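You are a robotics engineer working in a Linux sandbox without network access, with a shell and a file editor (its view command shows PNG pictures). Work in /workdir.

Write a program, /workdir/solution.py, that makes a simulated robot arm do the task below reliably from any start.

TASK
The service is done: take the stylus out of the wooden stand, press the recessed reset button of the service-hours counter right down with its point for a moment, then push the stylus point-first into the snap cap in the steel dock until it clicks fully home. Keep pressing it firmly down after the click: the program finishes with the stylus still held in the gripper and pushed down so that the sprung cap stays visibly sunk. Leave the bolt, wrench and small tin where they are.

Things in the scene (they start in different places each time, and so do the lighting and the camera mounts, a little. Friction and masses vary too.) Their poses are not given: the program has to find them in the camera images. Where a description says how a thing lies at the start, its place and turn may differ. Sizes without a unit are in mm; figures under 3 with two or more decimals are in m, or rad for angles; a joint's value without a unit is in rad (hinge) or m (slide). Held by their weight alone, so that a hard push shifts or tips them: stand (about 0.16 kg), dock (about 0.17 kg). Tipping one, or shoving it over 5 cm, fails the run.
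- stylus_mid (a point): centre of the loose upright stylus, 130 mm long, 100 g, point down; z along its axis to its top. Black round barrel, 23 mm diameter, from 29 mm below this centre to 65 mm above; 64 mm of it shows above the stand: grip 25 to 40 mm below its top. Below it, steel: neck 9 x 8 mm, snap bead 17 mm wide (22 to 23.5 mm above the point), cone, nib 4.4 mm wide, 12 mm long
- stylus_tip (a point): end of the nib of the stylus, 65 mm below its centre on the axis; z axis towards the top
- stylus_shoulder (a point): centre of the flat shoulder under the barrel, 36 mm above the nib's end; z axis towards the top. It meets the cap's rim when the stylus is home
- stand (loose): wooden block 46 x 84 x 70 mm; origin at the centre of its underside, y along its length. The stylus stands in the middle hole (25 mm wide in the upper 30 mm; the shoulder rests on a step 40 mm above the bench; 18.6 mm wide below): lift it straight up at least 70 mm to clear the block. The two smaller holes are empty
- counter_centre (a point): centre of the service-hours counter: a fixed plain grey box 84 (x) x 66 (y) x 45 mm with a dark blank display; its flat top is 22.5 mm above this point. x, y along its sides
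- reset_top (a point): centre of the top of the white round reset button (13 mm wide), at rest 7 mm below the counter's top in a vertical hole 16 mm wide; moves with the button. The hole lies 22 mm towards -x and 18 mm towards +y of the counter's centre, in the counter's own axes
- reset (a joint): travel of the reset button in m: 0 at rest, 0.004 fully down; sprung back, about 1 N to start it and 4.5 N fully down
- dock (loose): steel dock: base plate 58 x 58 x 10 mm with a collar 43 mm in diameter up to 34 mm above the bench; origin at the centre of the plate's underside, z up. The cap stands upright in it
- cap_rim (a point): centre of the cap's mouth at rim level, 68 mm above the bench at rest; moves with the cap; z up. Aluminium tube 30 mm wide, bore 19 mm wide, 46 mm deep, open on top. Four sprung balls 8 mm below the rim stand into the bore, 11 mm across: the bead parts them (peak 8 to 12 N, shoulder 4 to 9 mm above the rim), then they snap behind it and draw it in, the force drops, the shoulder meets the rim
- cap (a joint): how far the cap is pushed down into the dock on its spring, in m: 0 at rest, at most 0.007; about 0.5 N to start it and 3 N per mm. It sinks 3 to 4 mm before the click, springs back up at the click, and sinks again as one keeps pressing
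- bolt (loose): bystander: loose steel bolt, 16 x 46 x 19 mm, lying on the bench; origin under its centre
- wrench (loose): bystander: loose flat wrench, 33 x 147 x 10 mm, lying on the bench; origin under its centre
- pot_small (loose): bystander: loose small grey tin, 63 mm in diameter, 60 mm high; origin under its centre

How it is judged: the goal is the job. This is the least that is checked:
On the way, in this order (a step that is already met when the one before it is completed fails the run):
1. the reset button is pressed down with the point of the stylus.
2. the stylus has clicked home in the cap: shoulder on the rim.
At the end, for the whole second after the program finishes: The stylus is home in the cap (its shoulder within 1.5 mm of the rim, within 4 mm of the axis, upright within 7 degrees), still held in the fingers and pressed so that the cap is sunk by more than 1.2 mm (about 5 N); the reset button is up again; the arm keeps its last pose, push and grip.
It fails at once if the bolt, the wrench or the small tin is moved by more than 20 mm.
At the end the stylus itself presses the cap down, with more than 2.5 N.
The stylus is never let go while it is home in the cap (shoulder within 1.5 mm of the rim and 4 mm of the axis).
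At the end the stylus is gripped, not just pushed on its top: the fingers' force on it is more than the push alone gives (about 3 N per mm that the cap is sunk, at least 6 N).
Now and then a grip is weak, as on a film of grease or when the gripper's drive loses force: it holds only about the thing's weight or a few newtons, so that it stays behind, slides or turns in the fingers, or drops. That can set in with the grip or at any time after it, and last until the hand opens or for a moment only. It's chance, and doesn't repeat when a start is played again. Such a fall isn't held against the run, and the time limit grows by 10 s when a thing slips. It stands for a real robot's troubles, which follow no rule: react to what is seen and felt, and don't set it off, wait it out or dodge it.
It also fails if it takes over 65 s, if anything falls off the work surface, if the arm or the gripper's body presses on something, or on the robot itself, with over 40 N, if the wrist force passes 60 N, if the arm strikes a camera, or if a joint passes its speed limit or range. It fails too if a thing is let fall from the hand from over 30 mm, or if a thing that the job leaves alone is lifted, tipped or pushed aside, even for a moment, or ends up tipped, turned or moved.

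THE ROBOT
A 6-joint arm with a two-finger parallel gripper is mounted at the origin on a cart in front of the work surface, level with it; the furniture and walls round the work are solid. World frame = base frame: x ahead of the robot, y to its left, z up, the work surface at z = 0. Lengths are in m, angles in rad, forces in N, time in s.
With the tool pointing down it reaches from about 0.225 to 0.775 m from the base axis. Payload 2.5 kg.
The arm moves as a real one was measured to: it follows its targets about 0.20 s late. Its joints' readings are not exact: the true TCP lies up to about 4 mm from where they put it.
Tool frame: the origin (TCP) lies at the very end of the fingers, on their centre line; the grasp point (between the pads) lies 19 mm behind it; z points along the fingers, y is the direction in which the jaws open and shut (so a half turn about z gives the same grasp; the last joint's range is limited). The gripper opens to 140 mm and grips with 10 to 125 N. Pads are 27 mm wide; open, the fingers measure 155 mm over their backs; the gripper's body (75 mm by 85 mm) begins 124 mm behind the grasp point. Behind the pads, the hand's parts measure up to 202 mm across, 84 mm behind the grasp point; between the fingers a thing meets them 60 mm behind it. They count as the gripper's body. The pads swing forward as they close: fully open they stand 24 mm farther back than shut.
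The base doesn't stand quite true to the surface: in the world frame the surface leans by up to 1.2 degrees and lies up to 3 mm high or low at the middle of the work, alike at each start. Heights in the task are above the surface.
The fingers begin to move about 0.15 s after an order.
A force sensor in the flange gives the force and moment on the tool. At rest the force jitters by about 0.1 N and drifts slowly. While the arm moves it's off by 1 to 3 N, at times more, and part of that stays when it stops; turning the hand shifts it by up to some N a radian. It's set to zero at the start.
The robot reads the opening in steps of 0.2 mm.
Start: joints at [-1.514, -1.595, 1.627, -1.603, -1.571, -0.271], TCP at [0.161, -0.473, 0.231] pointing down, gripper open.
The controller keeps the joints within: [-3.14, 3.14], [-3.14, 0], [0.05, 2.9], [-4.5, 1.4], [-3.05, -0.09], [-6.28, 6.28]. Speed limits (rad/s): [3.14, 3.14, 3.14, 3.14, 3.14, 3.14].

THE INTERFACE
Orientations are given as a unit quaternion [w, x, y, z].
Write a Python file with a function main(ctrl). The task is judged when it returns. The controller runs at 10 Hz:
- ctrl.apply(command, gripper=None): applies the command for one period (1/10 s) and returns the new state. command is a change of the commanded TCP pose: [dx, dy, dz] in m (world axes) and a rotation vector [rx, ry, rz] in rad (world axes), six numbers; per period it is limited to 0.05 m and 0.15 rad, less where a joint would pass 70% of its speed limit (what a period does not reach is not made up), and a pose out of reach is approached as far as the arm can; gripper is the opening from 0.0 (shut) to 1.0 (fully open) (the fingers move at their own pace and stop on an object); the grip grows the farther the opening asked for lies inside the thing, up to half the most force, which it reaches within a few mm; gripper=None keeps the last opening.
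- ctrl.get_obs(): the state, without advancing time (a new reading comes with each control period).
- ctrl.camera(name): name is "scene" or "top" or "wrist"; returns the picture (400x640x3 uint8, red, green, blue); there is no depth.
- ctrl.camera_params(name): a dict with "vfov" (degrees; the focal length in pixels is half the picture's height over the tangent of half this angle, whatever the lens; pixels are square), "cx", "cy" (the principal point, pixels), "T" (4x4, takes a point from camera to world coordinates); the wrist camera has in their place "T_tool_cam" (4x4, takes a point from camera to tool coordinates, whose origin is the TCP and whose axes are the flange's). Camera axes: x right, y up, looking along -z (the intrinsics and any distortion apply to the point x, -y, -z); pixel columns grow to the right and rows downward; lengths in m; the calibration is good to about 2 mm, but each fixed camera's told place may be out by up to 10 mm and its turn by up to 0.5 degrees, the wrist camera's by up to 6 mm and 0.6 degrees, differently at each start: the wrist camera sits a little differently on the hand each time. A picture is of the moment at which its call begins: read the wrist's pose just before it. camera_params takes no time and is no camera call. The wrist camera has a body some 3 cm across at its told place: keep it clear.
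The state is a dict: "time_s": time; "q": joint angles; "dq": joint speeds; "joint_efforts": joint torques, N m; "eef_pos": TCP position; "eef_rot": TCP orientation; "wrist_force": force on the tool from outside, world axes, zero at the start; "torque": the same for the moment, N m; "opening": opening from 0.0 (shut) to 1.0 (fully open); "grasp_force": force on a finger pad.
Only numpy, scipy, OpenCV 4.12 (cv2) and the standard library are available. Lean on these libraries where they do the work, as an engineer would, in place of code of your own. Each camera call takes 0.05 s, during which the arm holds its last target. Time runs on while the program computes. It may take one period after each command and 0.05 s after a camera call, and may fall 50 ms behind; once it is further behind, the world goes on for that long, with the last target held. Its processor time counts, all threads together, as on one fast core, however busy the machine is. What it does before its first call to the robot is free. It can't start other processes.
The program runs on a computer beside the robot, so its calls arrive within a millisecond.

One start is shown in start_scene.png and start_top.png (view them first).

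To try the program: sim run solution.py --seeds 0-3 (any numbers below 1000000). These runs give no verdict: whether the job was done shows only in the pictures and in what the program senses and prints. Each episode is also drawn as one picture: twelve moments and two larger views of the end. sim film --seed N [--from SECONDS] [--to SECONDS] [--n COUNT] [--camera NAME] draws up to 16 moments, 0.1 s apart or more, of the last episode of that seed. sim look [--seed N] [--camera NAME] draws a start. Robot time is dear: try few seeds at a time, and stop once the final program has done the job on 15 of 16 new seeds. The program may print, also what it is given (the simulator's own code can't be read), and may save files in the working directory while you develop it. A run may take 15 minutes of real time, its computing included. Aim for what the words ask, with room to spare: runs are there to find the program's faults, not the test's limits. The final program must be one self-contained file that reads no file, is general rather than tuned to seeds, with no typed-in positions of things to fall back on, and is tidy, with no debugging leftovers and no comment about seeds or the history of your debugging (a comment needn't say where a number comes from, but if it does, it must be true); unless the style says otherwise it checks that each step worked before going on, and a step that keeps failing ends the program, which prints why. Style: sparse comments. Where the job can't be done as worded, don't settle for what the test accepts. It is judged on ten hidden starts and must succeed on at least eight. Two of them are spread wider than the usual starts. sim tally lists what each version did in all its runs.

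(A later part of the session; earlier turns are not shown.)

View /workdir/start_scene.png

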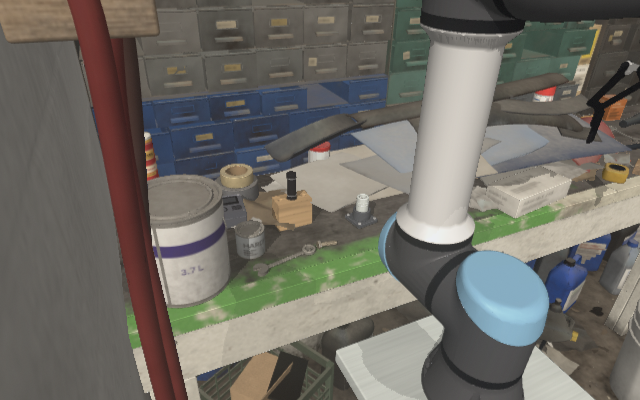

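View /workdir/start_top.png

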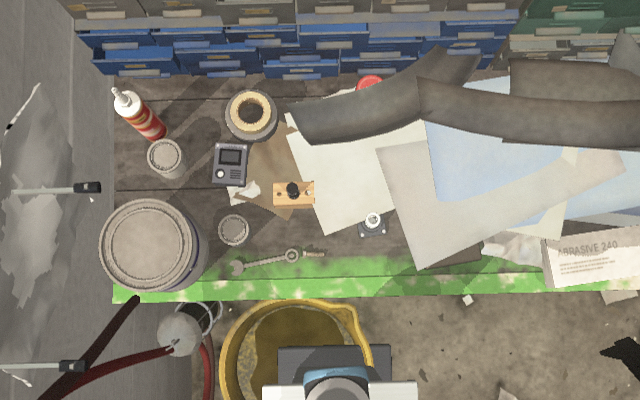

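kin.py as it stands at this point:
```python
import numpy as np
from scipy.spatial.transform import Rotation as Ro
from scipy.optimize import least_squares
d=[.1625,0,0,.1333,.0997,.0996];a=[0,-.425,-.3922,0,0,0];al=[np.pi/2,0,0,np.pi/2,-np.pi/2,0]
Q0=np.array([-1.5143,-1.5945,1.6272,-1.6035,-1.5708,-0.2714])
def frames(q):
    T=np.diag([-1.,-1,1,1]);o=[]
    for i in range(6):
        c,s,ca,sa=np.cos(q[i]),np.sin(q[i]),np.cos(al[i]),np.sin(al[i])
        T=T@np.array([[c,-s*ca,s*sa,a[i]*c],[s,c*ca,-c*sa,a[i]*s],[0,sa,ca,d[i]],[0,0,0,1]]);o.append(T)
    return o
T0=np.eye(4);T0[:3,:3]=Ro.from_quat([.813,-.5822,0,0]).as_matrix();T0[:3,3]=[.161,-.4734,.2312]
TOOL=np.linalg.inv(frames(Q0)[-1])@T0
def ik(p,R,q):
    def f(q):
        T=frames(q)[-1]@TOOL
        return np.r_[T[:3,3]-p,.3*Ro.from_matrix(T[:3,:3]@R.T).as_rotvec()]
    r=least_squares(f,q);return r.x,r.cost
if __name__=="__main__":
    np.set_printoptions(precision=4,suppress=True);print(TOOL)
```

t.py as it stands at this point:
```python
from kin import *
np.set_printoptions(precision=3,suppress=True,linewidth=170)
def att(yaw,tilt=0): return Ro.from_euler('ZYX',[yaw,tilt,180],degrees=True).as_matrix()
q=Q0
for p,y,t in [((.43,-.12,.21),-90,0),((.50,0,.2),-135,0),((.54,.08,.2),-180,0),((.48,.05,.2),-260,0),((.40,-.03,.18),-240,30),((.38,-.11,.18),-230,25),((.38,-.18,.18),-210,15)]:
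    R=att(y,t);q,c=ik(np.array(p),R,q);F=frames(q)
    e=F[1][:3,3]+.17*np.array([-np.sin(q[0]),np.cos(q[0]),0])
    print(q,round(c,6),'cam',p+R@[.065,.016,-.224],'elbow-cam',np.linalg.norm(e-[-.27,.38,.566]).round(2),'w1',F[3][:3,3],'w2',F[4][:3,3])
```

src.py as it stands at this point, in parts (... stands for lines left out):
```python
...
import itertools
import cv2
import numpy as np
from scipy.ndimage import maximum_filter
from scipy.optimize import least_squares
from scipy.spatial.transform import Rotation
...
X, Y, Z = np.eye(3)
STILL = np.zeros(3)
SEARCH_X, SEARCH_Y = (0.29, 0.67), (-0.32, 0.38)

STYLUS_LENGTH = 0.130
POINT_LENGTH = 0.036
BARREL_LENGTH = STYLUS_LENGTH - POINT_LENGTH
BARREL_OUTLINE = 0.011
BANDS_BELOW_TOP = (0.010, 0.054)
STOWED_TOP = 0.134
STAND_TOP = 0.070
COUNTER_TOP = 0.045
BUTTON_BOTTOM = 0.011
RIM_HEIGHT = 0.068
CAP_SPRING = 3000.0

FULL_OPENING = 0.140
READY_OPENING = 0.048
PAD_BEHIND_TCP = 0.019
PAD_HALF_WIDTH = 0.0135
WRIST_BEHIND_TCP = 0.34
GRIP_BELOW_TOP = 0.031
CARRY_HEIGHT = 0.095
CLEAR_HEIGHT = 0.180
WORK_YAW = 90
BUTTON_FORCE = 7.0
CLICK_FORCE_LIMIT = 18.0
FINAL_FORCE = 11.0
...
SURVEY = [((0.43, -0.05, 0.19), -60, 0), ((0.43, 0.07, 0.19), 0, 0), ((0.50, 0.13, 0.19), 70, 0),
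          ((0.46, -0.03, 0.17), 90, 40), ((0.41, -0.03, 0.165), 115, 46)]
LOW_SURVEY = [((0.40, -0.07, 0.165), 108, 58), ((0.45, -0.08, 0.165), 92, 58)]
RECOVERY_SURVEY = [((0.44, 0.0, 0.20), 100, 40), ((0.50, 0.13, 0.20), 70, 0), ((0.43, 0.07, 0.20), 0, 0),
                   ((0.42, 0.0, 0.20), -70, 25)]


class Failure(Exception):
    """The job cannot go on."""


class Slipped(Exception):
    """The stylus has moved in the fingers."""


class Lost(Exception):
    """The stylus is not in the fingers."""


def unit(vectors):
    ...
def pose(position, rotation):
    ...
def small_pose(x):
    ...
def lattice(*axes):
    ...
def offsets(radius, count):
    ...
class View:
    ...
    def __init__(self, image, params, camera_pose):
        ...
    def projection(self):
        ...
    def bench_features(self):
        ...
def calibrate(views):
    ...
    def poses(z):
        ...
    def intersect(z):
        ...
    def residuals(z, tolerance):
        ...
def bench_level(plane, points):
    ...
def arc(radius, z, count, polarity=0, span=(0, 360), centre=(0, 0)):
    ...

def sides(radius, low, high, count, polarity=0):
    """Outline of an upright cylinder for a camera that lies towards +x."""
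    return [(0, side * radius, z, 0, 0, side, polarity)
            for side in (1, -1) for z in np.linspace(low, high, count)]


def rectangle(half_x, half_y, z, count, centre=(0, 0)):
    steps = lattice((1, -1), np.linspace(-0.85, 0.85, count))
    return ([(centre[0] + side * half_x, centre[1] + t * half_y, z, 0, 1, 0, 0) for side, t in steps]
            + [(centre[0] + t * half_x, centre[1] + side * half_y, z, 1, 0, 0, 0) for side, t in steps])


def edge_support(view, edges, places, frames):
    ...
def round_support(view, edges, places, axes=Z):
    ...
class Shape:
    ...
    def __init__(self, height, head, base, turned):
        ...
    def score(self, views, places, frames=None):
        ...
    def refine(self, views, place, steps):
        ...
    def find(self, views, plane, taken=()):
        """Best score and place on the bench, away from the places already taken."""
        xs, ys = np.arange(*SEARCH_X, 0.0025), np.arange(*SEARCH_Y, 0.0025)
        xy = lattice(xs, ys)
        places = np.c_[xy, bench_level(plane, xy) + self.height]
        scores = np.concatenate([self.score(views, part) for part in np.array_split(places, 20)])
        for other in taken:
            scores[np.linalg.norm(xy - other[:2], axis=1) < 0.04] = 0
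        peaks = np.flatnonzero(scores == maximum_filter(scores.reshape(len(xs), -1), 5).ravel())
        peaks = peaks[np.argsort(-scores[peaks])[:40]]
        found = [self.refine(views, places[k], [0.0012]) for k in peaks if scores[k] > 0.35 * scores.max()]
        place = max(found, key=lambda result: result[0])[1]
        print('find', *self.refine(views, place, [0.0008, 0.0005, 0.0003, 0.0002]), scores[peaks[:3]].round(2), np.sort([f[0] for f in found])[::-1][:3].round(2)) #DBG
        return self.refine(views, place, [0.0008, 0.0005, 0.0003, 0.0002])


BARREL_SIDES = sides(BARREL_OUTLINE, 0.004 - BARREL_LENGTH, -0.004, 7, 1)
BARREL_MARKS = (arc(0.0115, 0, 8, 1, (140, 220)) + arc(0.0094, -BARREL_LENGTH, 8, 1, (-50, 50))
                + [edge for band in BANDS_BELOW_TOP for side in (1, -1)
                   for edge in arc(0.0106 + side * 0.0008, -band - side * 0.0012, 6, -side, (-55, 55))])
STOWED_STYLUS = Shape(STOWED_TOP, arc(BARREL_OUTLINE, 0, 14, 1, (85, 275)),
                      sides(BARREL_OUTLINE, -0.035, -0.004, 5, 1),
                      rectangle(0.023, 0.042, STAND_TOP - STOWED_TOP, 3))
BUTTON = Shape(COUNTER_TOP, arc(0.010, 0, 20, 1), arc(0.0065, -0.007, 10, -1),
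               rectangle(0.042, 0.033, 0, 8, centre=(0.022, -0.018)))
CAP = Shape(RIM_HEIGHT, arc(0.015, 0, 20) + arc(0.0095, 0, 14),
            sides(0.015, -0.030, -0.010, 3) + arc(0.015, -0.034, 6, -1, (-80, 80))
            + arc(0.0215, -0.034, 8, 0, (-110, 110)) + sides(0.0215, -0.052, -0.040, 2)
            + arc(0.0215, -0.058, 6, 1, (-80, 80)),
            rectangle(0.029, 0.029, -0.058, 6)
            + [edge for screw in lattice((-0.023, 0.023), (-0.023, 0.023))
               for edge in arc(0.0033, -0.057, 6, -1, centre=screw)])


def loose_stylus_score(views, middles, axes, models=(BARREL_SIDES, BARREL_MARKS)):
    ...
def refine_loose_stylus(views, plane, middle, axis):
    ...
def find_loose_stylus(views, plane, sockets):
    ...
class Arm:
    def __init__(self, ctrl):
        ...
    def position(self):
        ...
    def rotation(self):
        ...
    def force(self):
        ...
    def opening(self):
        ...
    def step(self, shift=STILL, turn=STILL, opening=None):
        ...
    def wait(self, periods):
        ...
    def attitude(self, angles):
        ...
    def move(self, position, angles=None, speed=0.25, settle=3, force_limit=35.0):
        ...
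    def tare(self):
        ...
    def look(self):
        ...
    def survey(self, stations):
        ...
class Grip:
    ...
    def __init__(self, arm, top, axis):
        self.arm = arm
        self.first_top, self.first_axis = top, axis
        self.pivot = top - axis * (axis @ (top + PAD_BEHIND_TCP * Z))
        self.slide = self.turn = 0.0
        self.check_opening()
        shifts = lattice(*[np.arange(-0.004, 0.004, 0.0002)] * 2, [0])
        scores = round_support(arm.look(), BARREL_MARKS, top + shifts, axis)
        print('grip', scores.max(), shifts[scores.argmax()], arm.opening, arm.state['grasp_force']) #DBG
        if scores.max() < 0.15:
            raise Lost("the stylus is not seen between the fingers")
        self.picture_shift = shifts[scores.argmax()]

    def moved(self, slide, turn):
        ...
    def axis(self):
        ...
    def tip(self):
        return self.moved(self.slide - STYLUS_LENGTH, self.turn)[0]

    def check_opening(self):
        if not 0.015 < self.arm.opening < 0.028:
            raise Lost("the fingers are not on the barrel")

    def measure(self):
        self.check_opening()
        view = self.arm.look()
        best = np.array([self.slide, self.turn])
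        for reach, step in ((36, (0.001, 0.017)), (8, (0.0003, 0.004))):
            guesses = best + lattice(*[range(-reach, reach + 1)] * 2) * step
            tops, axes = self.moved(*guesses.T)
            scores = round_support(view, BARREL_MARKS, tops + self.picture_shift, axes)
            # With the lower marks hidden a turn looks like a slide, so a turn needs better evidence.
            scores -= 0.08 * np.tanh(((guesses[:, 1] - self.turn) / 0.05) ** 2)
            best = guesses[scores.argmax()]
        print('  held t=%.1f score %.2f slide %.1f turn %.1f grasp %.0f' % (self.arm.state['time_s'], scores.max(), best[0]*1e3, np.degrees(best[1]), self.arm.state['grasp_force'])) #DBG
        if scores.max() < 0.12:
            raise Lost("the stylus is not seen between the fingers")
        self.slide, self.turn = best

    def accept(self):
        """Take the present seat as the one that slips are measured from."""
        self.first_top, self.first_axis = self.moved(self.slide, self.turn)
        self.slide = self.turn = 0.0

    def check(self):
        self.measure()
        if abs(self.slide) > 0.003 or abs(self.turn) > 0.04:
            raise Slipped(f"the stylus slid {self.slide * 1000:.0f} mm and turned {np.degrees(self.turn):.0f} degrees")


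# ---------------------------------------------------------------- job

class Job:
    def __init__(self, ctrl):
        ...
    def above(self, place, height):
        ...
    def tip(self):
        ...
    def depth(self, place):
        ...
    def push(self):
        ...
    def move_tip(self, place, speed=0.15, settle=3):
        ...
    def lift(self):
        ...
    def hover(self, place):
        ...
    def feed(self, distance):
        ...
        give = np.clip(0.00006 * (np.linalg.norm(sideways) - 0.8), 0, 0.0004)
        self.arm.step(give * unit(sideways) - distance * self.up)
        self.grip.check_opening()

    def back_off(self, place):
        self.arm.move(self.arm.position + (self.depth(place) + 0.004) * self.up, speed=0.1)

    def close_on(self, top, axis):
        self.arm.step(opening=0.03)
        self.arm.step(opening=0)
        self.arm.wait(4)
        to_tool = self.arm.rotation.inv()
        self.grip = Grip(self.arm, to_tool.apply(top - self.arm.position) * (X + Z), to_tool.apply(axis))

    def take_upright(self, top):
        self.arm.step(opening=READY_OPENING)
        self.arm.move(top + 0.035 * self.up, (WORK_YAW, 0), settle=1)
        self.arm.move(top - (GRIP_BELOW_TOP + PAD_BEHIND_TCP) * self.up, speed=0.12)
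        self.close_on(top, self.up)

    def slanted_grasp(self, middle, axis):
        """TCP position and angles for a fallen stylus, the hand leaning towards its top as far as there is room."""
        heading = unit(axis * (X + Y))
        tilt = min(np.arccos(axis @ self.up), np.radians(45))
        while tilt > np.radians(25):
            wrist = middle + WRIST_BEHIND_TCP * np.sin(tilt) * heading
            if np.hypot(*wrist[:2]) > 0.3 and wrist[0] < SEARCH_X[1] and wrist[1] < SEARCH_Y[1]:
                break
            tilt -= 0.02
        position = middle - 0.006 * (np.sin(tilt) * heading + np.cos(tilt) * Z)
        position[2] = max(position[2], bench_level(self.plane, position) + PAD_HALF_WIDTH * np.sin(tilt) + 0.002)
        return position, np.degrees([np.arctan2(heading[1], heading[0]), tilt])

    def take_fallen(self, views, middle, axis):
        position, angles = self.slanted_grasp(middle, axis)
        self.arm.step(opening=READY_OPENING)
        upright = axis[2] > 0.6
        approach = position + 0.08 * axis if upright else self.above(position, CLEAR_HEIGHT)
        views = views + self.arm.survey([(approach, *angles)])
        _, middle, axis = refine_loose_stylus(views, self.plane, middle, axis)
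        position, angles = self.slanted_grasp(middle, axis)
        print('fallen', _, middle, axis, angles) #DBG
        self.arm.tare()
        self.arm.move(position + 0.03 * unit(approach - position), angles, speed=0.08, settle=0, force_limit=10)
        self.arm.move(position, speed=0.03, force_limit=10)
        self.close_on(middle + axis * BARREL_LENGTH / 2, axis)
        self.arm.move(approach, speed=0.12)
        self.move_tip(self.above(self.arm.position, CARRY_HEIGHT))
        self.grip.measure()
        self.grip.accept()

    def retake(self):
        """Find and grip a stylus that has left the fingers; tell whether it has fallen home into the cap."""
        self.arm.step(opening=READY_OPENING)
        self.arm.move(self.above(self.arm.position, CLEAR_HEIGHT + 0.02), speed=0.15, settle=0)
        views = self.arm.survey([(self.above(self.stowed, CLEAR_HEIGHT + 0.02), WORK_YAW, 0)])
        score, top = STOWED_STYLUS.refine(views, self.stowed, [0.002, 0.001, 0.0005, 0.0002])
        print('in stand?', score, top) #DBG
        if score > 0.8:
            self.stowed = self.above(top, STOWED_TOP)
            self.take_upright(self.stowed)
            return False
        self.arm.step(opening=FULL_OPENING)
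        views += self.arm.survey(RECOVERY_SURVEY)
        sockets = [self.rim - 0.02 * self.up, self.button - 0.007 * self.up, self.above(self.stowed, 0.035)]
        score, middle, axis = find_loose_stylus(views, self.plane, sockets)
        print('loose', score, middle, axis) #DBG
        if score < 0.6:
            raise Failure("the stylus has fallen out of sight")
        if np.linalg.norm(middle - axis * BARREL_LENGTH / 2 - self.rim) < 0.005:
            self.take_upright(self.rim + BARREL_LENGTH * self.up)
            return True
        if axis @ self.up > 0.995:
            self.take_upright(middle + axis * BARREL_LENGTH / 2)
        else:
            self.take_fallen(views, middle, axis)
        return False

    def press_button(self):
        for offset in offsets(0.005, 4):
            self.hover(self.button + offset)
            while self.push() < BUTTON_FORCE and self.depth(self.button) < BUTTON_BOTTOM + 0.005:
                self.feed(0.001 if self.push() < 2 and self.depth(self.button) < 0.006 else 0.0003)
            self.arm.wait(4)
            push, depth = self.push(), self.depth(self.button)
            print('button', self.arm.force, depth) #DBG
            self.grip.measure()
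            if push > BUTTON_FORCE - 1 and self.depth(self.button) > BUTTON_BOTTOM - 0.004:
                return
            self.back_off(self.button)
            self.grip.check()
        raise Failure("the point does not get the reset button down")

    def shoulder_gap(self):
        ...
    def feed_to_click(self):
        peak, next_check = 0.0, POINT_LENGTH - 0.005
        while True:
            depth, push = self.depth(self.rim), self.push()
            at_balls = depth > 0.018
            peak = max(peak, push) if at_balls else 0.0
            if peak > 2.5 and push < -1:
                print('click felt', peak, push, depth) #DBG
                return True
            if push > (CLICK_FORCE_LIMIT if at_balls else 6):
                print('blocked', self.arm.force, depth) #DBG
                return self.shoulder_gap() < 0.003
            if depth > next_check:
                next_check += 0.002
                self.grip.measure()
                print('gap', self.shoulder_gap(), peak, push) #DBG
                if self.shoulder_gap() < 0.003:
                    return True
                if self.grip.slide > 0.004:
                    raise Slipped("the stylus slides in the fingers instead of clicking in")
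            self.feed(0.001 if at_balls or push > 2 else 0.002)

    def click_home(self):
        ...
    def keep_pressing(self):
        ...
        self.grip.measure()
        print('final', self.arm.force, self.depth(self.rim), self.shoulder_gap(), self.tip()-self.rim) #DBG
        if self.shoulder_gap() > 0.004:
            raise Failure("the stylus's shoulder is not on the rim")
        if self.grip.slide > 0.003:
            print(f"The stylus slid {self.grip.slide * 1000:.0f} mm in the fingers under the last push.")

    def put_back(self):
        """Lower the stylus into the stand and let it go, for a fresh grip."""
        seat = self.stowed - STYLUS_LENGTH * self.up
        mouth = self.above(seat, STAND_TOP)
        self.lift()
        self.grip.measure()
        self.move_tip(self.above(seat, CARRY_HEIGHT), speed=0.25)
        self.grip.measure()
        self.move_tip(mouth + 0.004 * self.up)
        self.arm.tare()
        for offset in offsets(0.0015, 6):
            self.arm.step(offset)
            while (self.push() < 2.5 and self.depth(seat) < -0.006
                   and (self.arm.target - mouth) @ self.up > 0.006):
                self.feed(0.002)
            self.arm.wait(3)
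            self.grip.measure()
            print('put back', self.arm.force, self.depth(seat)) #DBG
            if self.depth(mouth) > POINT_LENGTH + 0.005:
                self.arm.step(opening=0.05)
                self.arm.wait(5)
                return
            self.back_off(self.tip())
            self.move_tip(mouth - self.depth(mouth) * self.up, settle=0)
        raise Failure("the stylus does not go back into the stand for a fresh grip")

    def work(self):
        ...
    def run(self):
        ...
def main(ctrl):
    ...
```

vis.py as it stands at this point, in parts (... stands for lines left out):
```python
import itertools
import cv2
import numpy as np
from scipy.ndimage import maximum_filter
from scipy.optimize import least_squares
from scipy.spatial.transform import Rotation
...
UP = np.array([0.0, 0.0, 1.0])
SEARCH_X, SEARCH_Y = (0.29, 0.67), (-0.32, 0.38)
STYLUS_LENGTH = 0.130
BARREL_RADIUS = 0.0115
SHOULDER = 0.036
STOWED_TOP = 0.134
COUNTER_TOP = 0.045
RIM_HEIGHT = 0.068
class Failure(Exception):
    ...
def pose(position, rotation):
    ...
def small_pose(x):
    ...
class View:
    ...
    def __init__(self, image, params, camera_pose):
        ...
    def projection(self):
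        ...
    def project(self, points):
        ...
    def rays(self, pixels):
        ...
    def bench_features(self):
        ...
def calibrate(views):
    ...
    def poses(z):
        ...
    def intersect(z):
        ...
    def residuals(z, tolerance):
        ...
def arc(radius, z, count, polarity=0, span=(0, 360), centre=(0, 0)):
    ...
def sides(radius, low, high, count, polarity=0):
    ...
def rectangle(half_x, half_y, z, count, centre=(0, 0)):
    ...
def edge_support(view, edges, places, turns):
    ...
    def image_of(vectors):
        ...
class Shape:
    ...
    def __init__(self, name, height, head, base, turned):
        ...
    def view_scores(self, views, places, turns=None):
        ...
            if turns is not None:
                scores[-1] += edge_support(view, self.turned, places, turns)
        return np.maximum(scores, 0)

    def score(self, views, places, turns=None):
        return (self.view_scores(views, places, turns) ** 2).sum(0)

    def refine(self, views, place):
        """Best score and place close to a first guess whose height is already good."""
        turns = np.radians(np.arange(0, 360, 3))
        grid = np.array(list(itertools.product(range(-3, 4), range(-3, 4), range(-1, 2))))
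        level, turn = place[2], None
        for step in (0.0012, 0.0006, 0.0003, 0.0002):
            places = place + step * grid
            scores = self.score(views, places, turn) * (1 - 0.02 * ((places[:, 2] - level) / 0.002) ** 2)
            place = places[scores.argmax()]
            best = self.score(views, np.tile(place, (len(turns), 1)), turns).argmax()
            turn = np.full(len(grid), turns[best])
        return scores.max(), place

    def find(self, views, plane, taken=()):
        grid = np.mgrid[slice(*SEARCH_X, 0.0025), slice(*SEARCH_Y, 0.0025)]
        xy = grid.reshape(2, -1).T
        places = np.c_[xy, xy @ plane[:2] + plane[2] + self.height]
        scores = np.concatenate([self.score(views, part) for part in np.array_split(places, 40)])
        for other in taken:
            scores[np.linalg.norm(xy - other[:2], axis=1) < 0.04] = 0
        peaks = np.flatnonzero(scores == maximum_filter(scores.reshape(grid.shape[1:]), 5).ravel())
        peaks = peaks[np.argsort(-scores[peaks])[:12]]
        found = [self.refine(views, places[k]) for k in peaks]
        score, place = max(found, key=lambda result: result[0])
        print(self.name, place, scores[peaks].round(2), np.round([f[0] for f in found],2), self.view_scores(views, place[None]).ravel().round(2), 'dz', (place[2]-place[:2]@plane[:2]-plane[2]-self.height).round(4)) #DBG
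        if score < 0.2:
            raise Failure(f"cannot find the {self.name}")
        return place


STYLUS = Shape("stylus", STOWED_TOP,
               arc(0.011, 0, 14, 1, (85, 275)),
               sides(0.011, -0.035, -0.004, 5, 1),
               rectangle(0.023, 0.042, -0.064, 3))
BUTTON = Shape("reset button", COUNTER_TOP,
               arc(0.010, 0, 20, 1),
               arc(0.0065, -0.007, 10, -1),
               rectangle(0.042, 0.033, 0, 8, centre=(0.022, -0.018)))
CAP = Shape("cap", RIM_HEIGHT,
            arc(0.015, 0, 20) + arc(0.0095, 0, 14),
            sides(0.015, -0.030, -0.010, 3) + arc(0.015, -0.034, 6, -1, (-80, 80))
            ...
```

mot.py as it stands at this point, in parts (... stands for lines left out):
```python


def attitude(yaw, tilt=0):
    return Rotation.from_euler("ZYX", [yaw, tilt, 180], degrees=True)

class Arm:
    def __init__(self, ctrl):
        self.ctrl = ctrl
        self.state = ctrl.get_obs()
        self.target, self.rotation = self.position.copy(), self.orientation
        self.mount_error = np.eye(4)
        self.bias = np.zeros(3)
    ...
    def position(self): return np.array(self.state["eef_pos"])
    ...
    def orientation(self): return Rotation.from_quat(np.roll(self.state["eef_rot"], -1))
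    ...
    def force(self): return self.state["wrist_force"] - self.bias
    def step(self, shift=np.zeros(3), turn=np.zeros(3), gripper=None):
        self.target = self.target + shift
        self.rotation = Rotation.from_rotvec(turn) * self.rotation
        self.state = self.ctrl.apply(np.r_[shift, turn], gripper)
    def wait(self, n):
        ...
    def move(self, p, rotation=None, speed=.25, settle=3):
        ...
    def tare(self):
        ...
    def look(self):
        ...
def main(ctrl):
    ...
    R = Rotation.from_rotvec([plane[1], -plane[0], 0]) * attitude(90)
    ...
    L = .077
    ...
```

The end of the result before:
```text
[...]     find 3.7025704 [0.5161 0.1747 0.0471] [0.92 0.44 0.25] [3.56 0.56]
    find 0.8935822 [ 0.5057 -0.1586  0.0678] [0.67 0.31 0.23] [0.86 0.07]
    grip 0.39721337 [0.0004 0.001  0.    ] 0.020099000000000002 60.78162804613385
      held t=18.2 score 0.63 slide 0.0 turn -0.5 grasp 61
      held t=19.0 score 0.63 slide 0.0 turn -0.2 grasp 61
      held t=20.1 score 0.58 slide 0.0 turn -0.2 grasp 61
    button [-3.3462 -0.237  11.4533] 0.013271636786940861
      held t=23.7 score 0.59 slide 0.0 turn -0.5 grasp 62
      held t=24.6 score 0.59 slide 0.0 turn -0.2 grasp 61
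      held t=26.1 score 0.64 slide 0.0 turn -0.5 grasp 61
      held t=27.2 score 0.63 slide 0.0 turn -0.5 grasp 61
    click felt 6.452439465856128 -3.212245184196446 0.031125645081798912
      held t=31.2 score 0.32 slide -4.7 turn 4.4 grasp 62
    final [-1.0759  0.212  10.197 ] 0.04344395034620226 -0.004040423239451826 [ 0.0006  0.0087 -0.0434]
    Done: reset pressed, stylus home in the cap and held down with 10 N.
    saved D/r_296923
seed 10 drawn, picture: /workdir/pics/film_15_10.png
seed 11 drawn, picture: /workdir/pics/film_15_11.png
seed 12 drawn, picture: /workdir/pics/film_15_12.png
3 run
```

```bash
cd /workdir; cat > ed.py <<'E'
s=open('src.py').read()
def rep(a,b):
    global s
    assert s.count(a)==1,(a,s.count(a)); s=s.replace(a,b); open('src.py','w').write(s)
def between(a,b,new):
    global s
    i=s.index(a);j=s.index(b,i);s=s[:i]+new+s[j:]; open('src.py','w').write(s)
E
python3 - <<'E'
from ed import *
between("BARREL_MARKS = ","STOWED_STYLUS =",'''UPPER_MARKS = arc(0.0115, 0, 8, 1, (140, 220)) + bright_band(0.0106, -0.010)
BARREL_MARKS = UPPER_MARKS + bright_band(0.0106, -0.054) + arc(0.0094, -BARREL_LENGTH, 8, 1, (-50, 50))
''')
rep("BANDS_BELOW_TOP = (0.010, 0.054)\n","")
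rep("def rectangle(",'''def bright_band(radius, z):
    return arc(radius + 0.0008, z - 0.0012, 6, -1, (-55, 55)) + arc(radius - 0.0008, z + 0.0012, 6, 1, (-55, 55))


def rectangle(''')
rep("arm.look(), BARREL_MARKS","arm.look(), UPPER_MARKS")
between("    def measure(self","    def accept",'''    def best_seat(self, view, marks, slides, turns):
        seats = lattice(slides, turns)
        tops, axes = self.moved(*seats.T)
        scores = round_support(view, marks, tops + self.picture_shift, axes)
        return scores.max(), *seats[scores.argmax()]

    def measure(self, may_turn=True):
        """A turn can only be told from a slide by the lower marks, which are hidden in the stand or the cap."""
        self.check_opening()
        view = self.arm.look()
        score, slide, turn = self.best_seat(view, UPPER_MARKS, np.arange(-0.05, 0.032, 0.0002), [self.turn])
        if may_turn and (abs(slide - self.slide) > 0.001 or score < 0.3):
            score, slide, turn = self.best_seat(view, BARREL_MARKS, np.arange(-0.05, 0.032, 0.0005),
                                                np.arange(-0.6, 0.6, 0.008))
        print('  held t=%.1f score %.2f slide %.1f turn %.1f grasp %.0f' % (self.arm.state['time_s'], score, slide*1e3, np.degrees(turn), self.arm.state['grasp_force'])) if score < .45 or abs(slide) > .001 or turn or self.arm.state['grasp_force'] < 55 else 0 #DBG
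        if score < 0.15:
            raise Lost("the stylus is not seen between the fingers")
        self.slide, self.turn = slide, turn

''')
rep("                self.grip.measure()\n                print('gap'","                self.grip.measure(may_turn=False)\n                print('gap'")
rep("self.grip.measure()\n        print('final'","self.grip.measure(may_turn=False)\n        print('final'")
rep("self.grip.measure()\n            print('put back'","self.grip.measure(may_turn=False)\n            print('put back'")
rep("BUTTON_BOTTOM + 0.005","BUTTON_BOTTOM + 0.006")
E
cat > inj.py <<'E'

_main2 = main
def main(ctrl):
    S = dict(t0=None, on=False, done=False, cmd=0., n=0)
    orig = getattr(Job, HOOK)
    def hooked(self, *a):
        if S['t0'] is None: S['t0'] = ctrl.get_obs()['time_s'] + DELAY
        return orig(self, *a)
    setattr(Job, HOOK, hooked)
    class P:
        get_obs, camera_params, camera = staticmethod(ctrl.get_obs), staticmethod(ctrl.camera_params), staticmethod(ctrl.camera)
        def apply(s, c, gripper=None):
            o = ctrl.get_obs()
            if S['t0'] is not None and o['time_s'] >= S['t0'] and not S['done']:
                S['n'] += 1
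                if gripper is not None and gripper > .3: S['done'] = True
                elif KIND == 'drop':
                    gripper = .19 if S['n'] < 4 else 0.
                else:
                    gripper = KIND / 140
                    if S['n'] % 15 == 6: print('   inj grasp', o['grasp_force'], o['opening'] * 140)
            return ctrl.apply(c, gripper)
    _main2(P())
E
cat > ti.sh <<'E'
(cat src.py log.py; echo "HOOK,DELAY,KIND='$1',$2,$3"; cat inj.py) > dev_inject.py; sim run dev_inject.py --seeds $4 | grep -v -E '^    (find|cal)'
E
sh ti.sh press_button 1.1 "'drop'" 9; sh ti.sh feed_to_click 0 21.7 17;  sh ti.sh feed_to_click 0 "'drop'" 22
```

```text
seed 9: stopped at 29.43 s: the force at the wrist passed 60 N (29.43 s, 2.52 s of it while the program computed)
  peaks (forces smoothed over 0.04 s; joint_speed as a share of its limit): {'wrist_N': 62.12, 'joint_speed': 0.36}
  printed:
    grip 0.6942406 [0.0004 0.0008 0.    ] 0.020099000000000002 60.724329959750776
    Looking for the stylus: the fingers are not on the barrel.
    in stand? 0.7144183 [0.4222 0.1117 0.1367]
    loose 2.6435614 [0.475  0.1261 0.0126] [0.4995 0.8647 0.0532]
    fallen 3.2492878 [0.4749 0.1263 0.0134] [0.4946 0.8681 0.0422] [60.3261 45.    ]
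seed 9 drawn, picture: /workdir/pics/film_16_9.png
1 run
seed 17: ran (29.35 s, 1.45 s of it while the program computed)
  peaks (forces smoothed over 0.04 s; joint_speed as a share of its limit): {'wrist_N': 10.9, 'joint_speed': 0.36}
  printed:
    grip 0.6671219 [0.     0.0006 0.    ] 0.020099000000000002 60.720971833982276
    button [-3.1276 -0.6507 11.4312] 0.014153734291750816
       inj grasp 5.5469658225774765 21.691
       inj grasp 5.814810544252396 21.691
    click felt 5.148760520288344 -2.43211517752923 0.03146835116810178
       inj grasp 6.204994395375252 21.691
      held t=28.0 score 0.69 slide 0.2 turn 0.0 grasp 6
    final [-1.299   0.6156 10.4471] 0.03871962759860612 0.0007657556780662103 [ 0.0004  0.0002 -0.0387]
    Done: reset pressed, stylus home in the cap and held down with 10 N.
    saved D/r_313049
seed 17 drawn, picture: /workdir/pics/film_17_17.png
1 run
seed 22: ran (42.48 s, 1.38 s of it while the program computed)
  peaks (forces smoothed over 0.04 s; joint_speed as a share of its limit): {'wrist_N': 52.9, 'joint_speed': 0.36}
  printed:
    grip 0.66236514 [0.     0.0004 0.    ] 0.020099000000000002 60.71353674798047
    button [-2.9015 -0.2    11.522 ] 0.01280123536765954
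    blocked [-0.3817 -0.0284  5.9979] 0.005719131203930751
      held t=25.0 score 0.49 slide -17.5 turn 0.5 grasp 62
    Gripping anew: the stylus slid -17 mm and turned 0 degrees.
      held t=25.7 score 0.47 slide -17.6 turn 0.5 grasp 62
      held t=26.5 score 0.38 slide -16.8 turn 0.5 grasp 62
      held t=31.4 score 0.57 slide -17.6 turn 0.5 grasp 67
    put back [-12.7346   2.5     49.845 ] -0.0043923224988369446
    grip 0.6531811 [-0.0004  0.0002  0.    ] 0.020099000000000002 60.70549072022633
    click felt 4.891993079816058 -4.022003667663989 0.029932854942893636
    final [-0.9944  0.4379 10.538 ] 0.03813639652105527 0.0013797602695562803 [ 0.0006  0.0001 -0.0381]
    Done: reset pressed, stylus home in the cap and held down with 11 N.
    saved D/r_317688
seed 22 drawn, picture: /workdir/pics/film_18_22.png
1 run
```

```bash
cd /workdir; sim film --seed 9 --from 26.5 --to 29.5 --n 8 --camera scene; python3 -c "
import pickle,numpy as np
np.set_printoptions(precision=4,suppress=True)
for c,g,o in pickle.load(open('D/r_317688.pkl','rb'))[-1]['trace']:
    if 28.5<o['time_s']<32.2: print(round(o['time_s'],1),g,o['eef_pos'],o['wrist_force'].round(1))
print()
for c,g,o in pickle.load(open('D/r_293395.pkl','rb'))[-1]['trace']:
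    if 12.5<o['time_s']<14.4: print(round(o['time_s'],1),g,o['eef_pos'],o['wrist_force'].round(1),round(o['grasp_force'],1),o['opening']*140)
"
```

View /workdir/pics/film_16_9.png

```text
picture: /workdir/pics/part_0_9.png
28.6 None [0.4359 0.0547 0.1565] [ 3.6  1.7 -0.8]
28.7 None [0.4359 0.0547 0.1545] [ 3.8  1.6 -0.7]
28.8 None [0.436  0.0547 0.1525] [ 3.8  1.7 -0.9]
28.9 None [0.436  0.0548 0.1505] [ 3.8  1.6 -1.1]
29.0 None [0.436  0.0548 0.1485] [ 4.   1.8 -0.7]
29.1 None [0.436  0.0548 0.1465] [ 3.7  2.  -0.6]
29.2 None [0.4361 0.0548 0.1445] [ 3.6  1.7 -0.9]
29.3 None [0.4361 0.0548 0.1425] [ 3.6  1.6 -0.7]
29.4 None [0.4361 0.0548 0.1405] [ 3.6  1.6 -1. ]
29.5 None [0.4362 0.0548 0.1385] [ 3.6  1.5 -1.1]
29.6 None [0.4362 0.0548 0.1365] [ 4.   1.9 -1.1]
29.7 None [0.4362 0.0548 0.1345] [ 4.   1.8 -1.3]
29.8 None [0.4362 0.0548 0.1325] [ 3.7  2.1 -0.8]
29.9 None [0.4363 0.0548 0.1305] [ 3.5  1.6 -0.8]
30.0 None [0.4363 0.0548 0.1285] [ 3.4  2.3 -0.4]
30.1 None [0.4363 0.0548 0.1266] [ 3.7  1.9 -0.6]
30.2 None [0.4363 0.0549 0.1245] [ 3.9  2.1 -0.5]
30.3 None [0.4363 0.0549 0.1225] [ 3.9  1.8 -0.9]
30.4 None [0.4364 0.0549 0.1205] [ 3.6  1.7 -0.6]
30.5 None [0.4364 0.0549 0.1185] [ 3.8  1.9 -0.5]
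30.6 None [0.4364 0.0549 0.1165] [ 3.8  1.8 -0.6]
30.7 None [0.4365 0.0549 0.1145] [ 3.7  1.8 -0.4]
30.8 None [0.4365 0.0549 0.1125] [ 3.3  1.8 -0.6]
30.9 None [0.4365 0.0549 0.1105] [ 3.4  1.9 -0.8]
31.0 None [0.4365 0.0549 0.1085] [ 3.7  1.9 -0.6]
31.1 None [0.4366 0.0549 0.1065] [3.5 1.9 2.3]
31.2 None [0.4373 0.0548 0.1059] [-6.8  3.6 37.5]
31.3 None [0.4377 0.0547 0.1057] [-10.5   4.4  48.9]
31.4 None [0.4379 0.0547 0.1056] [-9.1  4.3 49.1]
31.5 0.35714285714285715 [0.4381 0.0547 0.1057] [-9.7  4.4 51.7]
31.6 None [0.4376 0.0548 0.1045] [ 4.2  1.8 -0.6]
31.7 None [0.4367 0.0549 0.103 ] [3.8 1.6 0.1]
31.8 None [0.4367 0.0549 0.1029] [3.8 1.7 0.1]
31.9 None [0.4367 0.0549 0.1029] [ 3.7  1.5 -0. ]
32.0 None [0.4367 0.0549 0.1029] [3.7 1.4 0.2]
32.1 0.3428571428571428 [0.4367 0.0549 0.1029] [3.6 1.4 0.3]

12.5 None [0.5296 0.0602 0.085 ] [1.5 4.7 0.4] 0.0 47.958999999999996
12.6 0.21428571428571425 [0.5296 0.0602 0.0845] [1.6 4.6 0.3] 0.0 47.958999999999996
12.7 0.0 [0.5296 0.0602 0.0843] [1.8 4.5 0. ] 0.0 38.009
12.8 None [0.5297 0.0602 0.0842] [-1.6  4.9 11.5] 38.1 20.695999999999998
12.9 None [0.5298 0.0602 0.0844] [1.2 4.7 2.6] 60.7 20.099
13.0 None [0.5299 0.0602 0.0844] [1.9 4.6 2.1] 61.5 20.099
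13.1 None [0.5297 0.0603 0.0842] [1.6 4.8 0.4] 11.4 21.492
13.3 None [0.5296 0.0602 0.0843] [ 1.5  4.7 -0.5] 6.5 21.691
13.4 None [0.5294 0.0602 0.0861] [ 1.7  4.8 -1.1] 6.3 21.691
13.5 None [0.5294 0.0602 0.092 ] [ 1.6  4.1 -2.1] 66.0 19.700999999999997
13.6 None [0.5293 0.0602 0.1026] [ 1.   4.4 -1.1] 61.8 19.700999999999997
13.7 None [0.5293 0.0602 0.1171] [ 1.4  4.4 -0.9] 61.8 19.700999999999997
13.8 None [0.5292 0.0601 0.1333] [ 1.   5.2 -0.2] 61.8 19.700999999999997
13.9 None [0.5291 0.0601 0.1491] [ 2.2  4.6 -0.4] 61.8 19.700999999999997
14.0 None [0.5289 0.0601 0.1621] [2.  4.6 0.2] 61.8 19.700999999999997
14.1 None [0.5286 0.06   0.1703] [1.4 4.9 0.2] 61.8 19.700999999999997
14.2 None [0.5284 0.0601 0.1741] [ 1.6  4.5 -0.4] 61.8 19.700999999999997
14.3 None [0.5282 0.0601 0.1761] [ 1.4  5.  -0.8] 61.8 19.700999999999997
```

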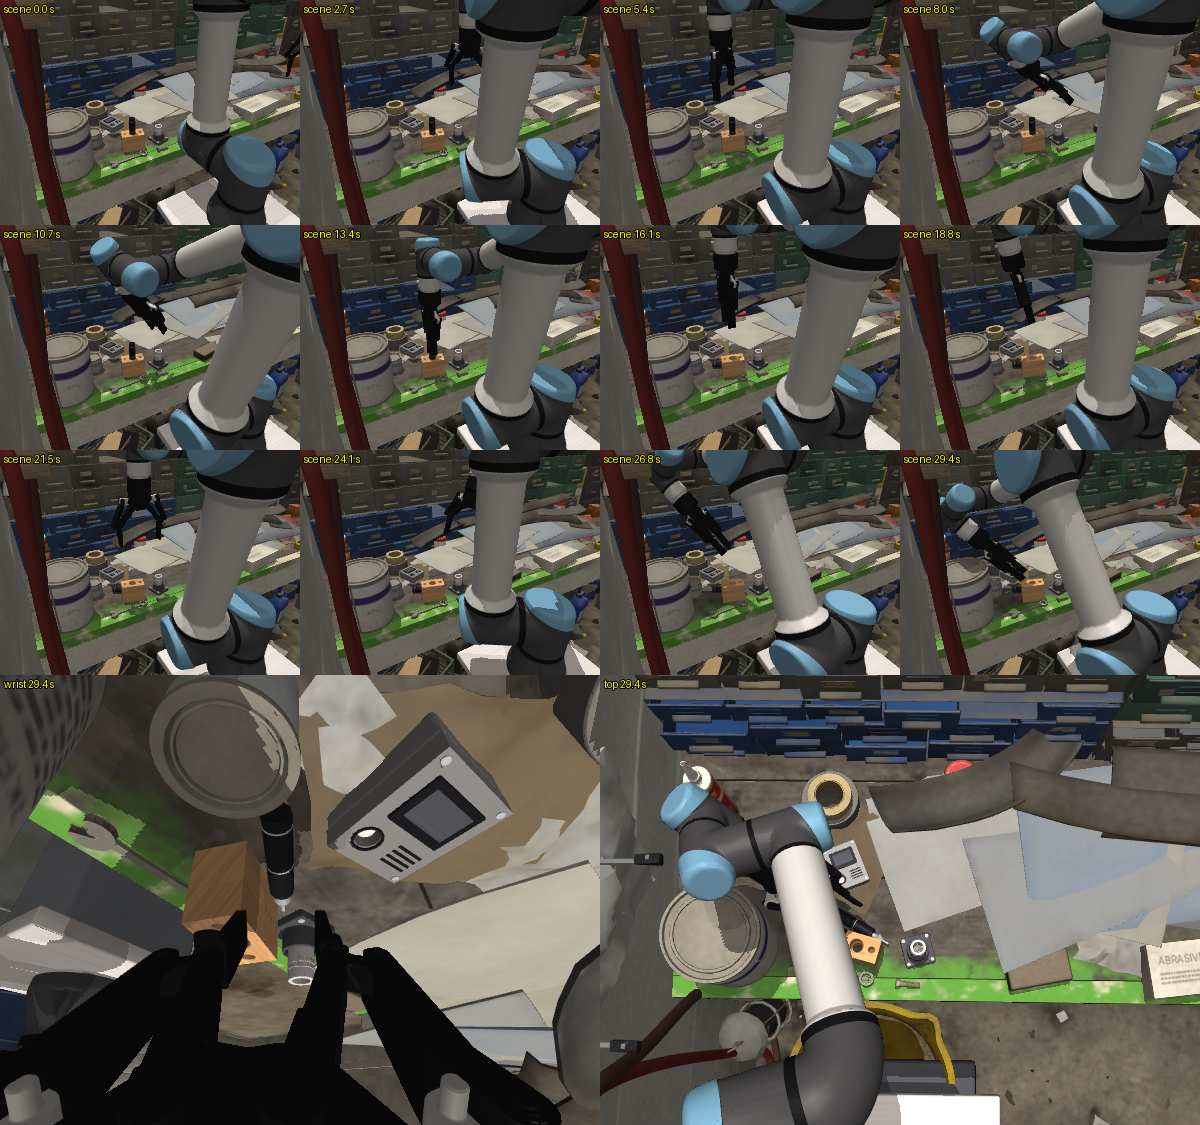

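```bash
cd /workdir; python3 - <<'E'
from ed import *
between("    def refine(self","    def find(self",'''    def frame(self, views, place):
        """The turn about the vertical that fits best, as a rotation matrix."""
        frames = Rotation.from_rotvec(np.outer(np.radians(range(0, 360, 3)), Z)).as_matrix()
        places = np.tile(place, (len(frames), 1))
        return frames[sum(np.maximum(edge_support(view, self.turned, places, frames), 0) ** 2
                          for view in views).argmax()]

    def refine(self, views, place, steps):
        grid = lattice(range(-2, 3), range(-2, 3), range(-1, 2))
        level = place[2]
        for step in steps:
            places = place + step * grid
            scores = self.score(views, places, [self.frame(views, place)] * len(grid))
            scores *= 1 - 0.02 * ((places[:, 2] - level) / 0.002) ** 2
            place = places[scores.argmax()]
        return scores.max(), place

''')
rep('''centre=screw)])
''','''centre=screw)])
TIN = Shape(TIN_TOP, arc(TIN_RADIUS, 0, 30), sides(TIN_RADIUS, -0.05, -0.01, 4), arc(0.025, 0, 12))
''')
rep("CAP_SPRING = 3000.0\n","CAP_SPRING = 3000.0\nTIN_TOP, TIN_RADIUS = 0.060, 0.0315\n")
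rep("READY_OPENING = 0.048\n","READY_OPENING = 0.048\nNARROW_OPENING = 0.034\nFIRM_GRIP = 25.0\n")
rep("class Arm:",'''def hand_outline(opening):
    """Points on the hand and its camera, in the tool frame."""
    pad = opening / 2 + 0.009
    pads = lattice(np.linspace(-PAD_HALF_WIDTH, PAD_HALF_WIDTH, 3), (-pad, pad), np.linspace(-0.06, 0, 7))
    links = lattice((-0.018, 0.018), np.linspace(-1, 1, 9), np.linspace(-0.14, -0.06, 9))
    links[:, 1] *= pad + np.interp(links[:, 2], (-0.1, -0.06), (0.042, 0.016))
    body = lattice((-0.04, 0.04, 0.08), (-0.043, 0, 0.043), (-0.24, -0.2))
    return np.r_[pads, links, body]


def clearance(points, boxes):
    """Least distance of the points from boxes on the bench, each a top centre, a rotation and half sizes."""
    gaps = []
    for top, frame, half_sizes in boxes:
        local = (points - top) @ frame
        gaps.append(np.c_[abs(local[:, :2]) - half_sizes, local[:, 2]].max(1).min())
    return min(gaps)


class Arm:''')
between("    def slanted_grasp","    def retake",'''    def obstacles(self, views):
        counter, tin = BUTTON.frame(views, self.button), TIN.find(views, self.plane)[1]
        boxes = [(self.above(self.stowed, STAND_TOP), STOWED_STYLUS.frame(views, self.stowed), (0.023, 0.042)),
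                 (self.button + counter @ (0.022, -0.018, 0), counter, (0.042, 0.033)),
                 (self.above(self.rim, 0.010), CAP.frame(views, self.rim), (0.029, 0.029))]
        for frame in Rotation.from_rotvec(np.outer(np.radians(range(0, 180, 30)), Z)).as_matrix():
            boxes += [(top, frame, (radius, radius / 4)) for top, radius in ((tin, TIN_RADIUS), (self.rim, 0.02))]
        return boxes

    def slanted_grasp(self, middle, axis, obstacles):
        """TCP position and angles for a fallen stylus, with the hand leaning towards its top."""
        heading, lean = unit(axis * (X + Y)), np.degrees(np.arccos(axis @ self.up))
        yaw = np.degrees(np.arctan2(heading[1], heading[0]))
        hand = hand_outline(NARROW_OPENING)
        grasps = []
        for along, tilt in lattice(np.arange(-0.02, 0.036, 0.005), np.arange(max(lean - 72, 0), 50, 3)):
            rotation = self.arm.attitude((yaw, tilt))
            position = middle + along * axis + rotation.apply(0.006 * Z)
            points = position + rotation.apply(hand)
            rise = max(0.002 + (bench_level(self.plane, points) - points[:, 2]).max(), 0) * Z
            room = clearance(points + rise, obstacles)
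            wrist = position - rotation.apply(WRIST_BEHIND_TCP * Z)
            if room > 0 and np.hypot(*wrist[:2]) > 0.25:
                merit = min(room, 0.008) - 0.0001 * abs(tilt - min(lean, 33)) - 0.05 * abs(along - 0.005)
                grasps.append((merit, position + rise, (yaw, tilt)))
        if not grasps:
            raise Failure("there is no room to grip the fallen stylus")
        return max(grasps, key=lambda grasp: grasp[0])[1:]

    def take_fallen(self, views, middle, axis):
        obstacles = self.obstacles(views)
        position, angles = self.slanted_grasp(middle, axis, obstacles)
        self.arm.step(opening=NARROW_OPENING)
        way_out = axis if axis[2] > 0.6 else self.up
        views = views + self.arm.survey([(self.above(position, CLEAR_HEIGHT), *angles)])
        _, middle, axis = refine_loose_stylus(views, self.plane, middle, axis)
        position, angles = self.slanted_grasp(middle, axis, obstacles)
        print('fallen', _, middle, axis, angles, position) #DBG
        self.arm.move(position + 0.075 * way_out, angles, speed=0.15)
        self.arm.tare()
        self.arm.move(position, speed=0.018, force_limit=8)
        self.close_on(middle + axis * BARREL_LENGTH / 2, axis)
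        self.arm.move(position + 0.03 * way_out, speed=0.08, settle=0)
        self.arm.move(self.above(position, CLEAR_HEIGHT + 0.02), speed=0.15, settle=0)
        self.move_tip(self.above(position, CARRY_HEIGHT + 0.02))
        self.grip.measure()
        self.grip.accept()

''')
rep('''        score, top = STOWED_STYLUS.refine(views, self.stowed, [0.002, 0.001, 0.0005, 0.0002])
        print('in stand?', score, top) #DBG
        if score > 0.8:''','''        _, top = STOWED_STYLUS.refine(views, self.stowed, [0.002, 0.001, 0.0005, 0.0002])
        print('in stand?', round_support(views[0], STOWED_STYLUS.head, top[None]), top) #DBG
        if round_support(views[0], STOWED_STYLUS.head, top[None])[0] > 0.5:''')
rep('''    def check(self):
        self.measure()
''','''    @property
    def weak(self):
        return self.arm.state["grasp_force"] < FIRM_GRIP

    def check(self):
        self.measure()
        if self.weak:
            raise Slipped("the grip is weak")
''')
rep('''            if depth > next_check:''','''            if self.grip.weak and self.shoulder_gap() > 0.010:
                raise Slipped("the grip is too weak to click the stylus in")
            if depth > next_check:''')
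rep('"""The stylus has moved in the fingers."""','"""The grip is weak or the stylus has moved in the fingers."""')
between("    def put_back","    def work",'''    def lower_into_stand(self, mouth):
        """Feed the stylus down, slowly where its shoulder may touch; tell whether the barrel is in the hole."""
        seat = STAND_TOP - STOWED_TOP + STYLUS_LENGTH
        while self.push() < 2.5 and (self.arm.target - mouth) @ self.up > 0.005:
            depth = self.depth(mouth) + (self.arm.position - self.arm.target) @ self.up
            if depth > seat - 0.002:
                break
            self.feed(0.0008 if abs(depth - POINT_LENGTH + 0.001) < 0.007 or depth > seat - 0.009 else 0.0025)
        self.arm.wait(2)
        self.grip.measure(may_turn=False)
        print('put back', self.arm.force, self.depth(mouth)) #DBG
        return self.depth(mouth) > POINT_LENGTH + 0.008

    def put_back(self):
        """Stand the stylus in the stand again and let it go, for a fresh grip."""
        mouth = self.above(self.stowed, STAND_TOP)
        self.lift()
        self.grip.measure()
        self.move_tip(self.above(mouth, CARRY_HEIGHT), speed=0.25)
        self.grip.measure()
        self.move_tip(mouth + 0.004 * self.up)
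        self.arm.tare()
        retries = offsets(0.0018, 6)[1:]
        while not self.lower_into_stand(mouth):
            if not retries:
                raise Failure("the stylus does not go back into the stand for a fresh grip")
            self.back_off(self.tip())
            self.move_tip(mouth + retries.pop() - self.depth(mouth) * self.up, settle=0)
        self.release()

''')
rep("    def close_on(self",'''    def release(self):
        self.arm.step(opening=READY_OPENING)
        self.arm.wait(5)

    def close_on(self''')
rep('''        self.arm.step(opening=0.03)
        self.arm.step(opening=0)
        self.arm.wait(4)
''','''        for attempt in range(3):
            if attempt:
                print("Gripping anew: the grip is weak.")
                self.arm.step(opening=NARROW_OPENING)
                self.arm.wait(3)
            self.arm.step(opening=0.03)
            self.arm.step(opening=0)
            self.arm.wait(4)
            if not self.arm.grip_is_weak:
                break
''')
rep('''    @property
    def weak(self):
        return self.arm.state["grasp_force"] < FIRM_GRIP

''','')
rep("if self.weak:","if self.arm.grip_is_weak:");rep("self.grip.weak","self.arm.grip_is_weak")
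rep("    def step(self",'''    @property
    def grip_is_weak(self):
        return self.state["grasp_force"] < FIRM_GRIP

    def step(self''')
rep('''    def release(self):
        self.arm.step(opening=READY_OPENING)
        self.arm.wait(5)

''','')
rep("        self.release()\n","        self.arm.step(opening=READY_OPENING)\n        self.arm.wait(4)\n")
E
cat > t.py <<'E'
from kin import *
np.set_printoptions(precision=2,suppress=True,linewidth=170)
def att(a): return Ro.from_euler('ZYX',[*a,180],degrees=True).as_matrix()
def run(way):
    q=Q0;p=T0[:3,3];a=np.array([-71.2,0]);mx=np.zeros(6);Q=[];ec=9
    for p1,a1,sp in way:
        p1=np.array(p1);a1=np.array(a1);n=int(10*max(np.linalg.norm(p1-p)/sp,np.linalg.norm(a1-a)/50,.3))+1
        for s in (1-np.cos(np.linspace(0,np.pi,n+1)[1:]))/2:
            q1,c=ik(p+s*(p1-p),att(a+s*(a1-a)),q);mx=np.maximum(mx,abs(q1-q)*10);q=q1;Q.append(q)
            ec=min(ec,np.linalg.norm(frames(q)[1][:3,3]+.17*np.array([-np.sin(q[0]),np.cos(q[0]),0])-[-.27,.38,.566]))
        p,a=p1,a1
    return mx.max().round(2),np.min(Q,0),np.max(Q,0),round(ec,2)
for xy in((.44,.1),(.55,.22),(.45,-.1)):
  for y,t in((-175,20),(-100,33),(0,33),(90,20),(175,30)):
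    print(xy,y,t,*run([((.42,0,.2),(-70,25),.25),((*xy,.18),(y,t),.25),((*xy,.01),(y,t),.25),((*xy,.2),(y,t),.25),((*xy,.2),(90,t-90),.25),((.53,.29,.13),(90,t-90),.25),((.38,-.17,.1),(90,t-90),.25)]))
E
python3 t.py; sh ti.sh press_button 1.2 "'drop'" 17; sh ti.sh click_home 1.7 "'drop'" 5;  sh ti.sh feed_to_click 0 21.85 26
```

```text
(0.44, 0.1) -175 20 2.69 [-1.51 -2.41  1.53 -2.72 -1.92 -2.98] [ 0.18 -0.98  2.56 -0.93 -0.47  2.93] 0.16
(0.44, 0.1) -100 33 1.97 [-1.51 -2.12  1.63 -2.1  -1.6  -2.87] [-0.06 -1.15  2.3  -1.11 -0.62  1.15] 0.2
(0.44, 0.1) 0 33 1.9 [-1.51 -1.93  1.27 -1.81 -1.65 -2.87] [-0.01 -1.1   2.08 -1.05 -0.62  0.62] 0.26
(0.44, 0.1) 90 20 1.2 [-1.51 -1.74  1.51 -2.17 -1.91 -2.98] [ 0.18 -0.98  2.08 -0.93 -0.47  0.62] 0.31
(0.44, 0.1) 175 30 1.59 [-1.51 -2.08  1.46 -3.08 -2.07 -3.12] [ 0.24 -1.11  2.66 -1.07 -0.58  0.62] 0.21
(0.55, 0.22) -175 20 2.06 [-1.51 -1.79  1.39 -2.93 -1.97 -2.98] [ 0.38 -0.98  2.4  -0.93 -0.47  3.22] 0.28
(0.55, 0.22) -100 33 1.52 [-1.51 -1.74  1.39 -2.37 -1.63 -2.87] [ 0.19 -1.15  2.1  -1.11 -0.62  1.55] 0.3
(0.55, 0.22) 0 33 1.52 [-1.51 -1.74  0.66 -2.04 -1.61 -2.87] [ 0.18 -0.79  1.96 -0.83 -0.62  0.62] 0.34
(0.55, 0.22) 90 20 1.27 [-1.51 -1.74  1.27 -1.97 -1.9  -2.98] [ 0.34 -0.98  1.94 -0.93 -0.47  0.62] 0.39
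(0.55, 0.22) 175 30 1.24 [-1.51 -1.74  1.31 -3.   -2.07 -2.9 ] [ 0.37 -1.11  2.25 -1.07 -0.58  0.62] 0.3
(0.45, -0.1) -175 20 2.38 [-1.51 -2.23  1.44 -2.6  -1.78 -2.98] [-0.32 -0.98  2.47 -0.76 -0.47  2.38] 0.22
(0.45, -0.1) -100 33 1.88 [-1.51 -1.96  1.5  -1.93 -1.58 -2.87] [-0.25 -1.15  2.11 -0.94 -0.62  0.79] 0.31
(0.45, -0.1) 0 33 1.78 [-1.51 -1.77  1.25 -1.81 -1.77 -2.87] [-0.25 -1.08  1.96 -0.94 -0.62  0.62] 0.37
(0.45, -0.1) 90 20 1.18 [-1.51 -1.74  1.44 -2.4  -1.93 -2.98] [-0.22 -0.98  2.21 -0.76 -0.47  0.62] 0.33
(0.45, -0.1) 175 30 1.59 [-1.51 -2.11  1.4  -2.93 -2.06 -3.75] [-0.08 -1.11  2.66 -0.9  -0.58  0.62] 0.23
seed 17: ran (26.82 s, 2.82 s of it while the program computed)
  peaks (forces smoothed over 0.04 s; joint_speed as a share of its limit): {'wrist_N': 3.04, 'joint_speed': 0.36}
  printed:
    grip 0.6671798 [0.     0.0004 0.    ] 0.020099000000000002 60.72116052456522
    Looking for the stylus: the fingers are not on the barrel.
    in stand? [0.0035] [0.4791 0.0489 0.1346]
    loose 1.0219185 [0.5382 0.1888 0.0144] [0.1923 0.9769 0.0937]
    Stopped: there is no room to grip the fallen stylus.
    saved D/r_313049b
seed 17 drawn, picture: /workdir/pics/film_19_17.png
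1 run
seed 5: ran (33.52 s, 2.62 s of it while the program computed)
  peaks (forces smoothed over 0.04 s; joint_speed as a share of its limit): {'wrist_N': 11.95, 'joint_speed': 0.36}
  printed:
    grip 0.6982341 [0.0014 0.0004 0.    ] 0.020099000000000002 60.71518817999731
      held t=15.2 score 0.45 slide -0.4 turn 0.0 grasp 61
    button [-3.0516 -0.7229 12.4903] 0.01409003050233712
      held t=20.2 score 0.42 slide -0.4 turn 0.0 grasp 62
    Looking for the stylus: the fingers are not on the barrel.
    in stand? [-0.3208] [0.4382 0.0909 0.1332]
    loose 0.58972806 [ 0.4328 -0.0438  0.1332] [0.1854 0.3079 0.9332]
    Stopped: the stylus has fallen out of sight.
    saved D/r_294468
seed 5 drawn, picture: /workdir/pics/film_20_5.png
1 run
seed 26: ran (41.83 s, 1.58 s of it while the program computed)
  peaks (forces smoothed over 0.04 s; joint_speed as a share of its limit): {'wrist_N': 11.21, 'joint_speed': 0.36}
  printed:
    grip 0.66840756 [0.     0.0006 0.    ] 0.020099000000000002 60.718002354205964
    button [-3.2656 -0.3776 11.8151] 0.013304612194657402
    Gripping anew: the grip is too weak to click the stylus in.
       inj grasp 2.4537216871976852 21.889999999999997
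      held t=24.0 score 0.74 slide -0.2 turn 0.0 grasp 2
      held t=25.0 score 0.48 slide 0.6 turn 0.0 grasp 2
       inj grasp 2.461693212389946 21.889999999999997
       inj grasp 2.4618687853217125 21.889999999999997
       inj grasp 2.4615611135959625 21.889999999999997
       inj grasp 2.4616803601384163 21.889999999999997
      held t=30.7 score 0.65 slide -0.0 turn 0.0 grasp 2
    put back [-0.2416 -0.1551  0.1464] 0.06470745256993166
    grip 0.6571482 [0.     0.0006 0.    ] 0.020099000000000002 60.71805754860179
    click felt 5.157682334679815 -2.367949289922953 0.03112952183415411
    final [-0.9943  0.7793 10.2799] 0.03906781400448274 0.0003615589083423177 [ 0.0005  0.0002 -0.0391]
    Done: reset pressed, stylus home in the cap and held down with 10 N.
    saved D/r_293362
seed 26 drawn, picture: /workdir/pics/film_21_26.png
1 run
```

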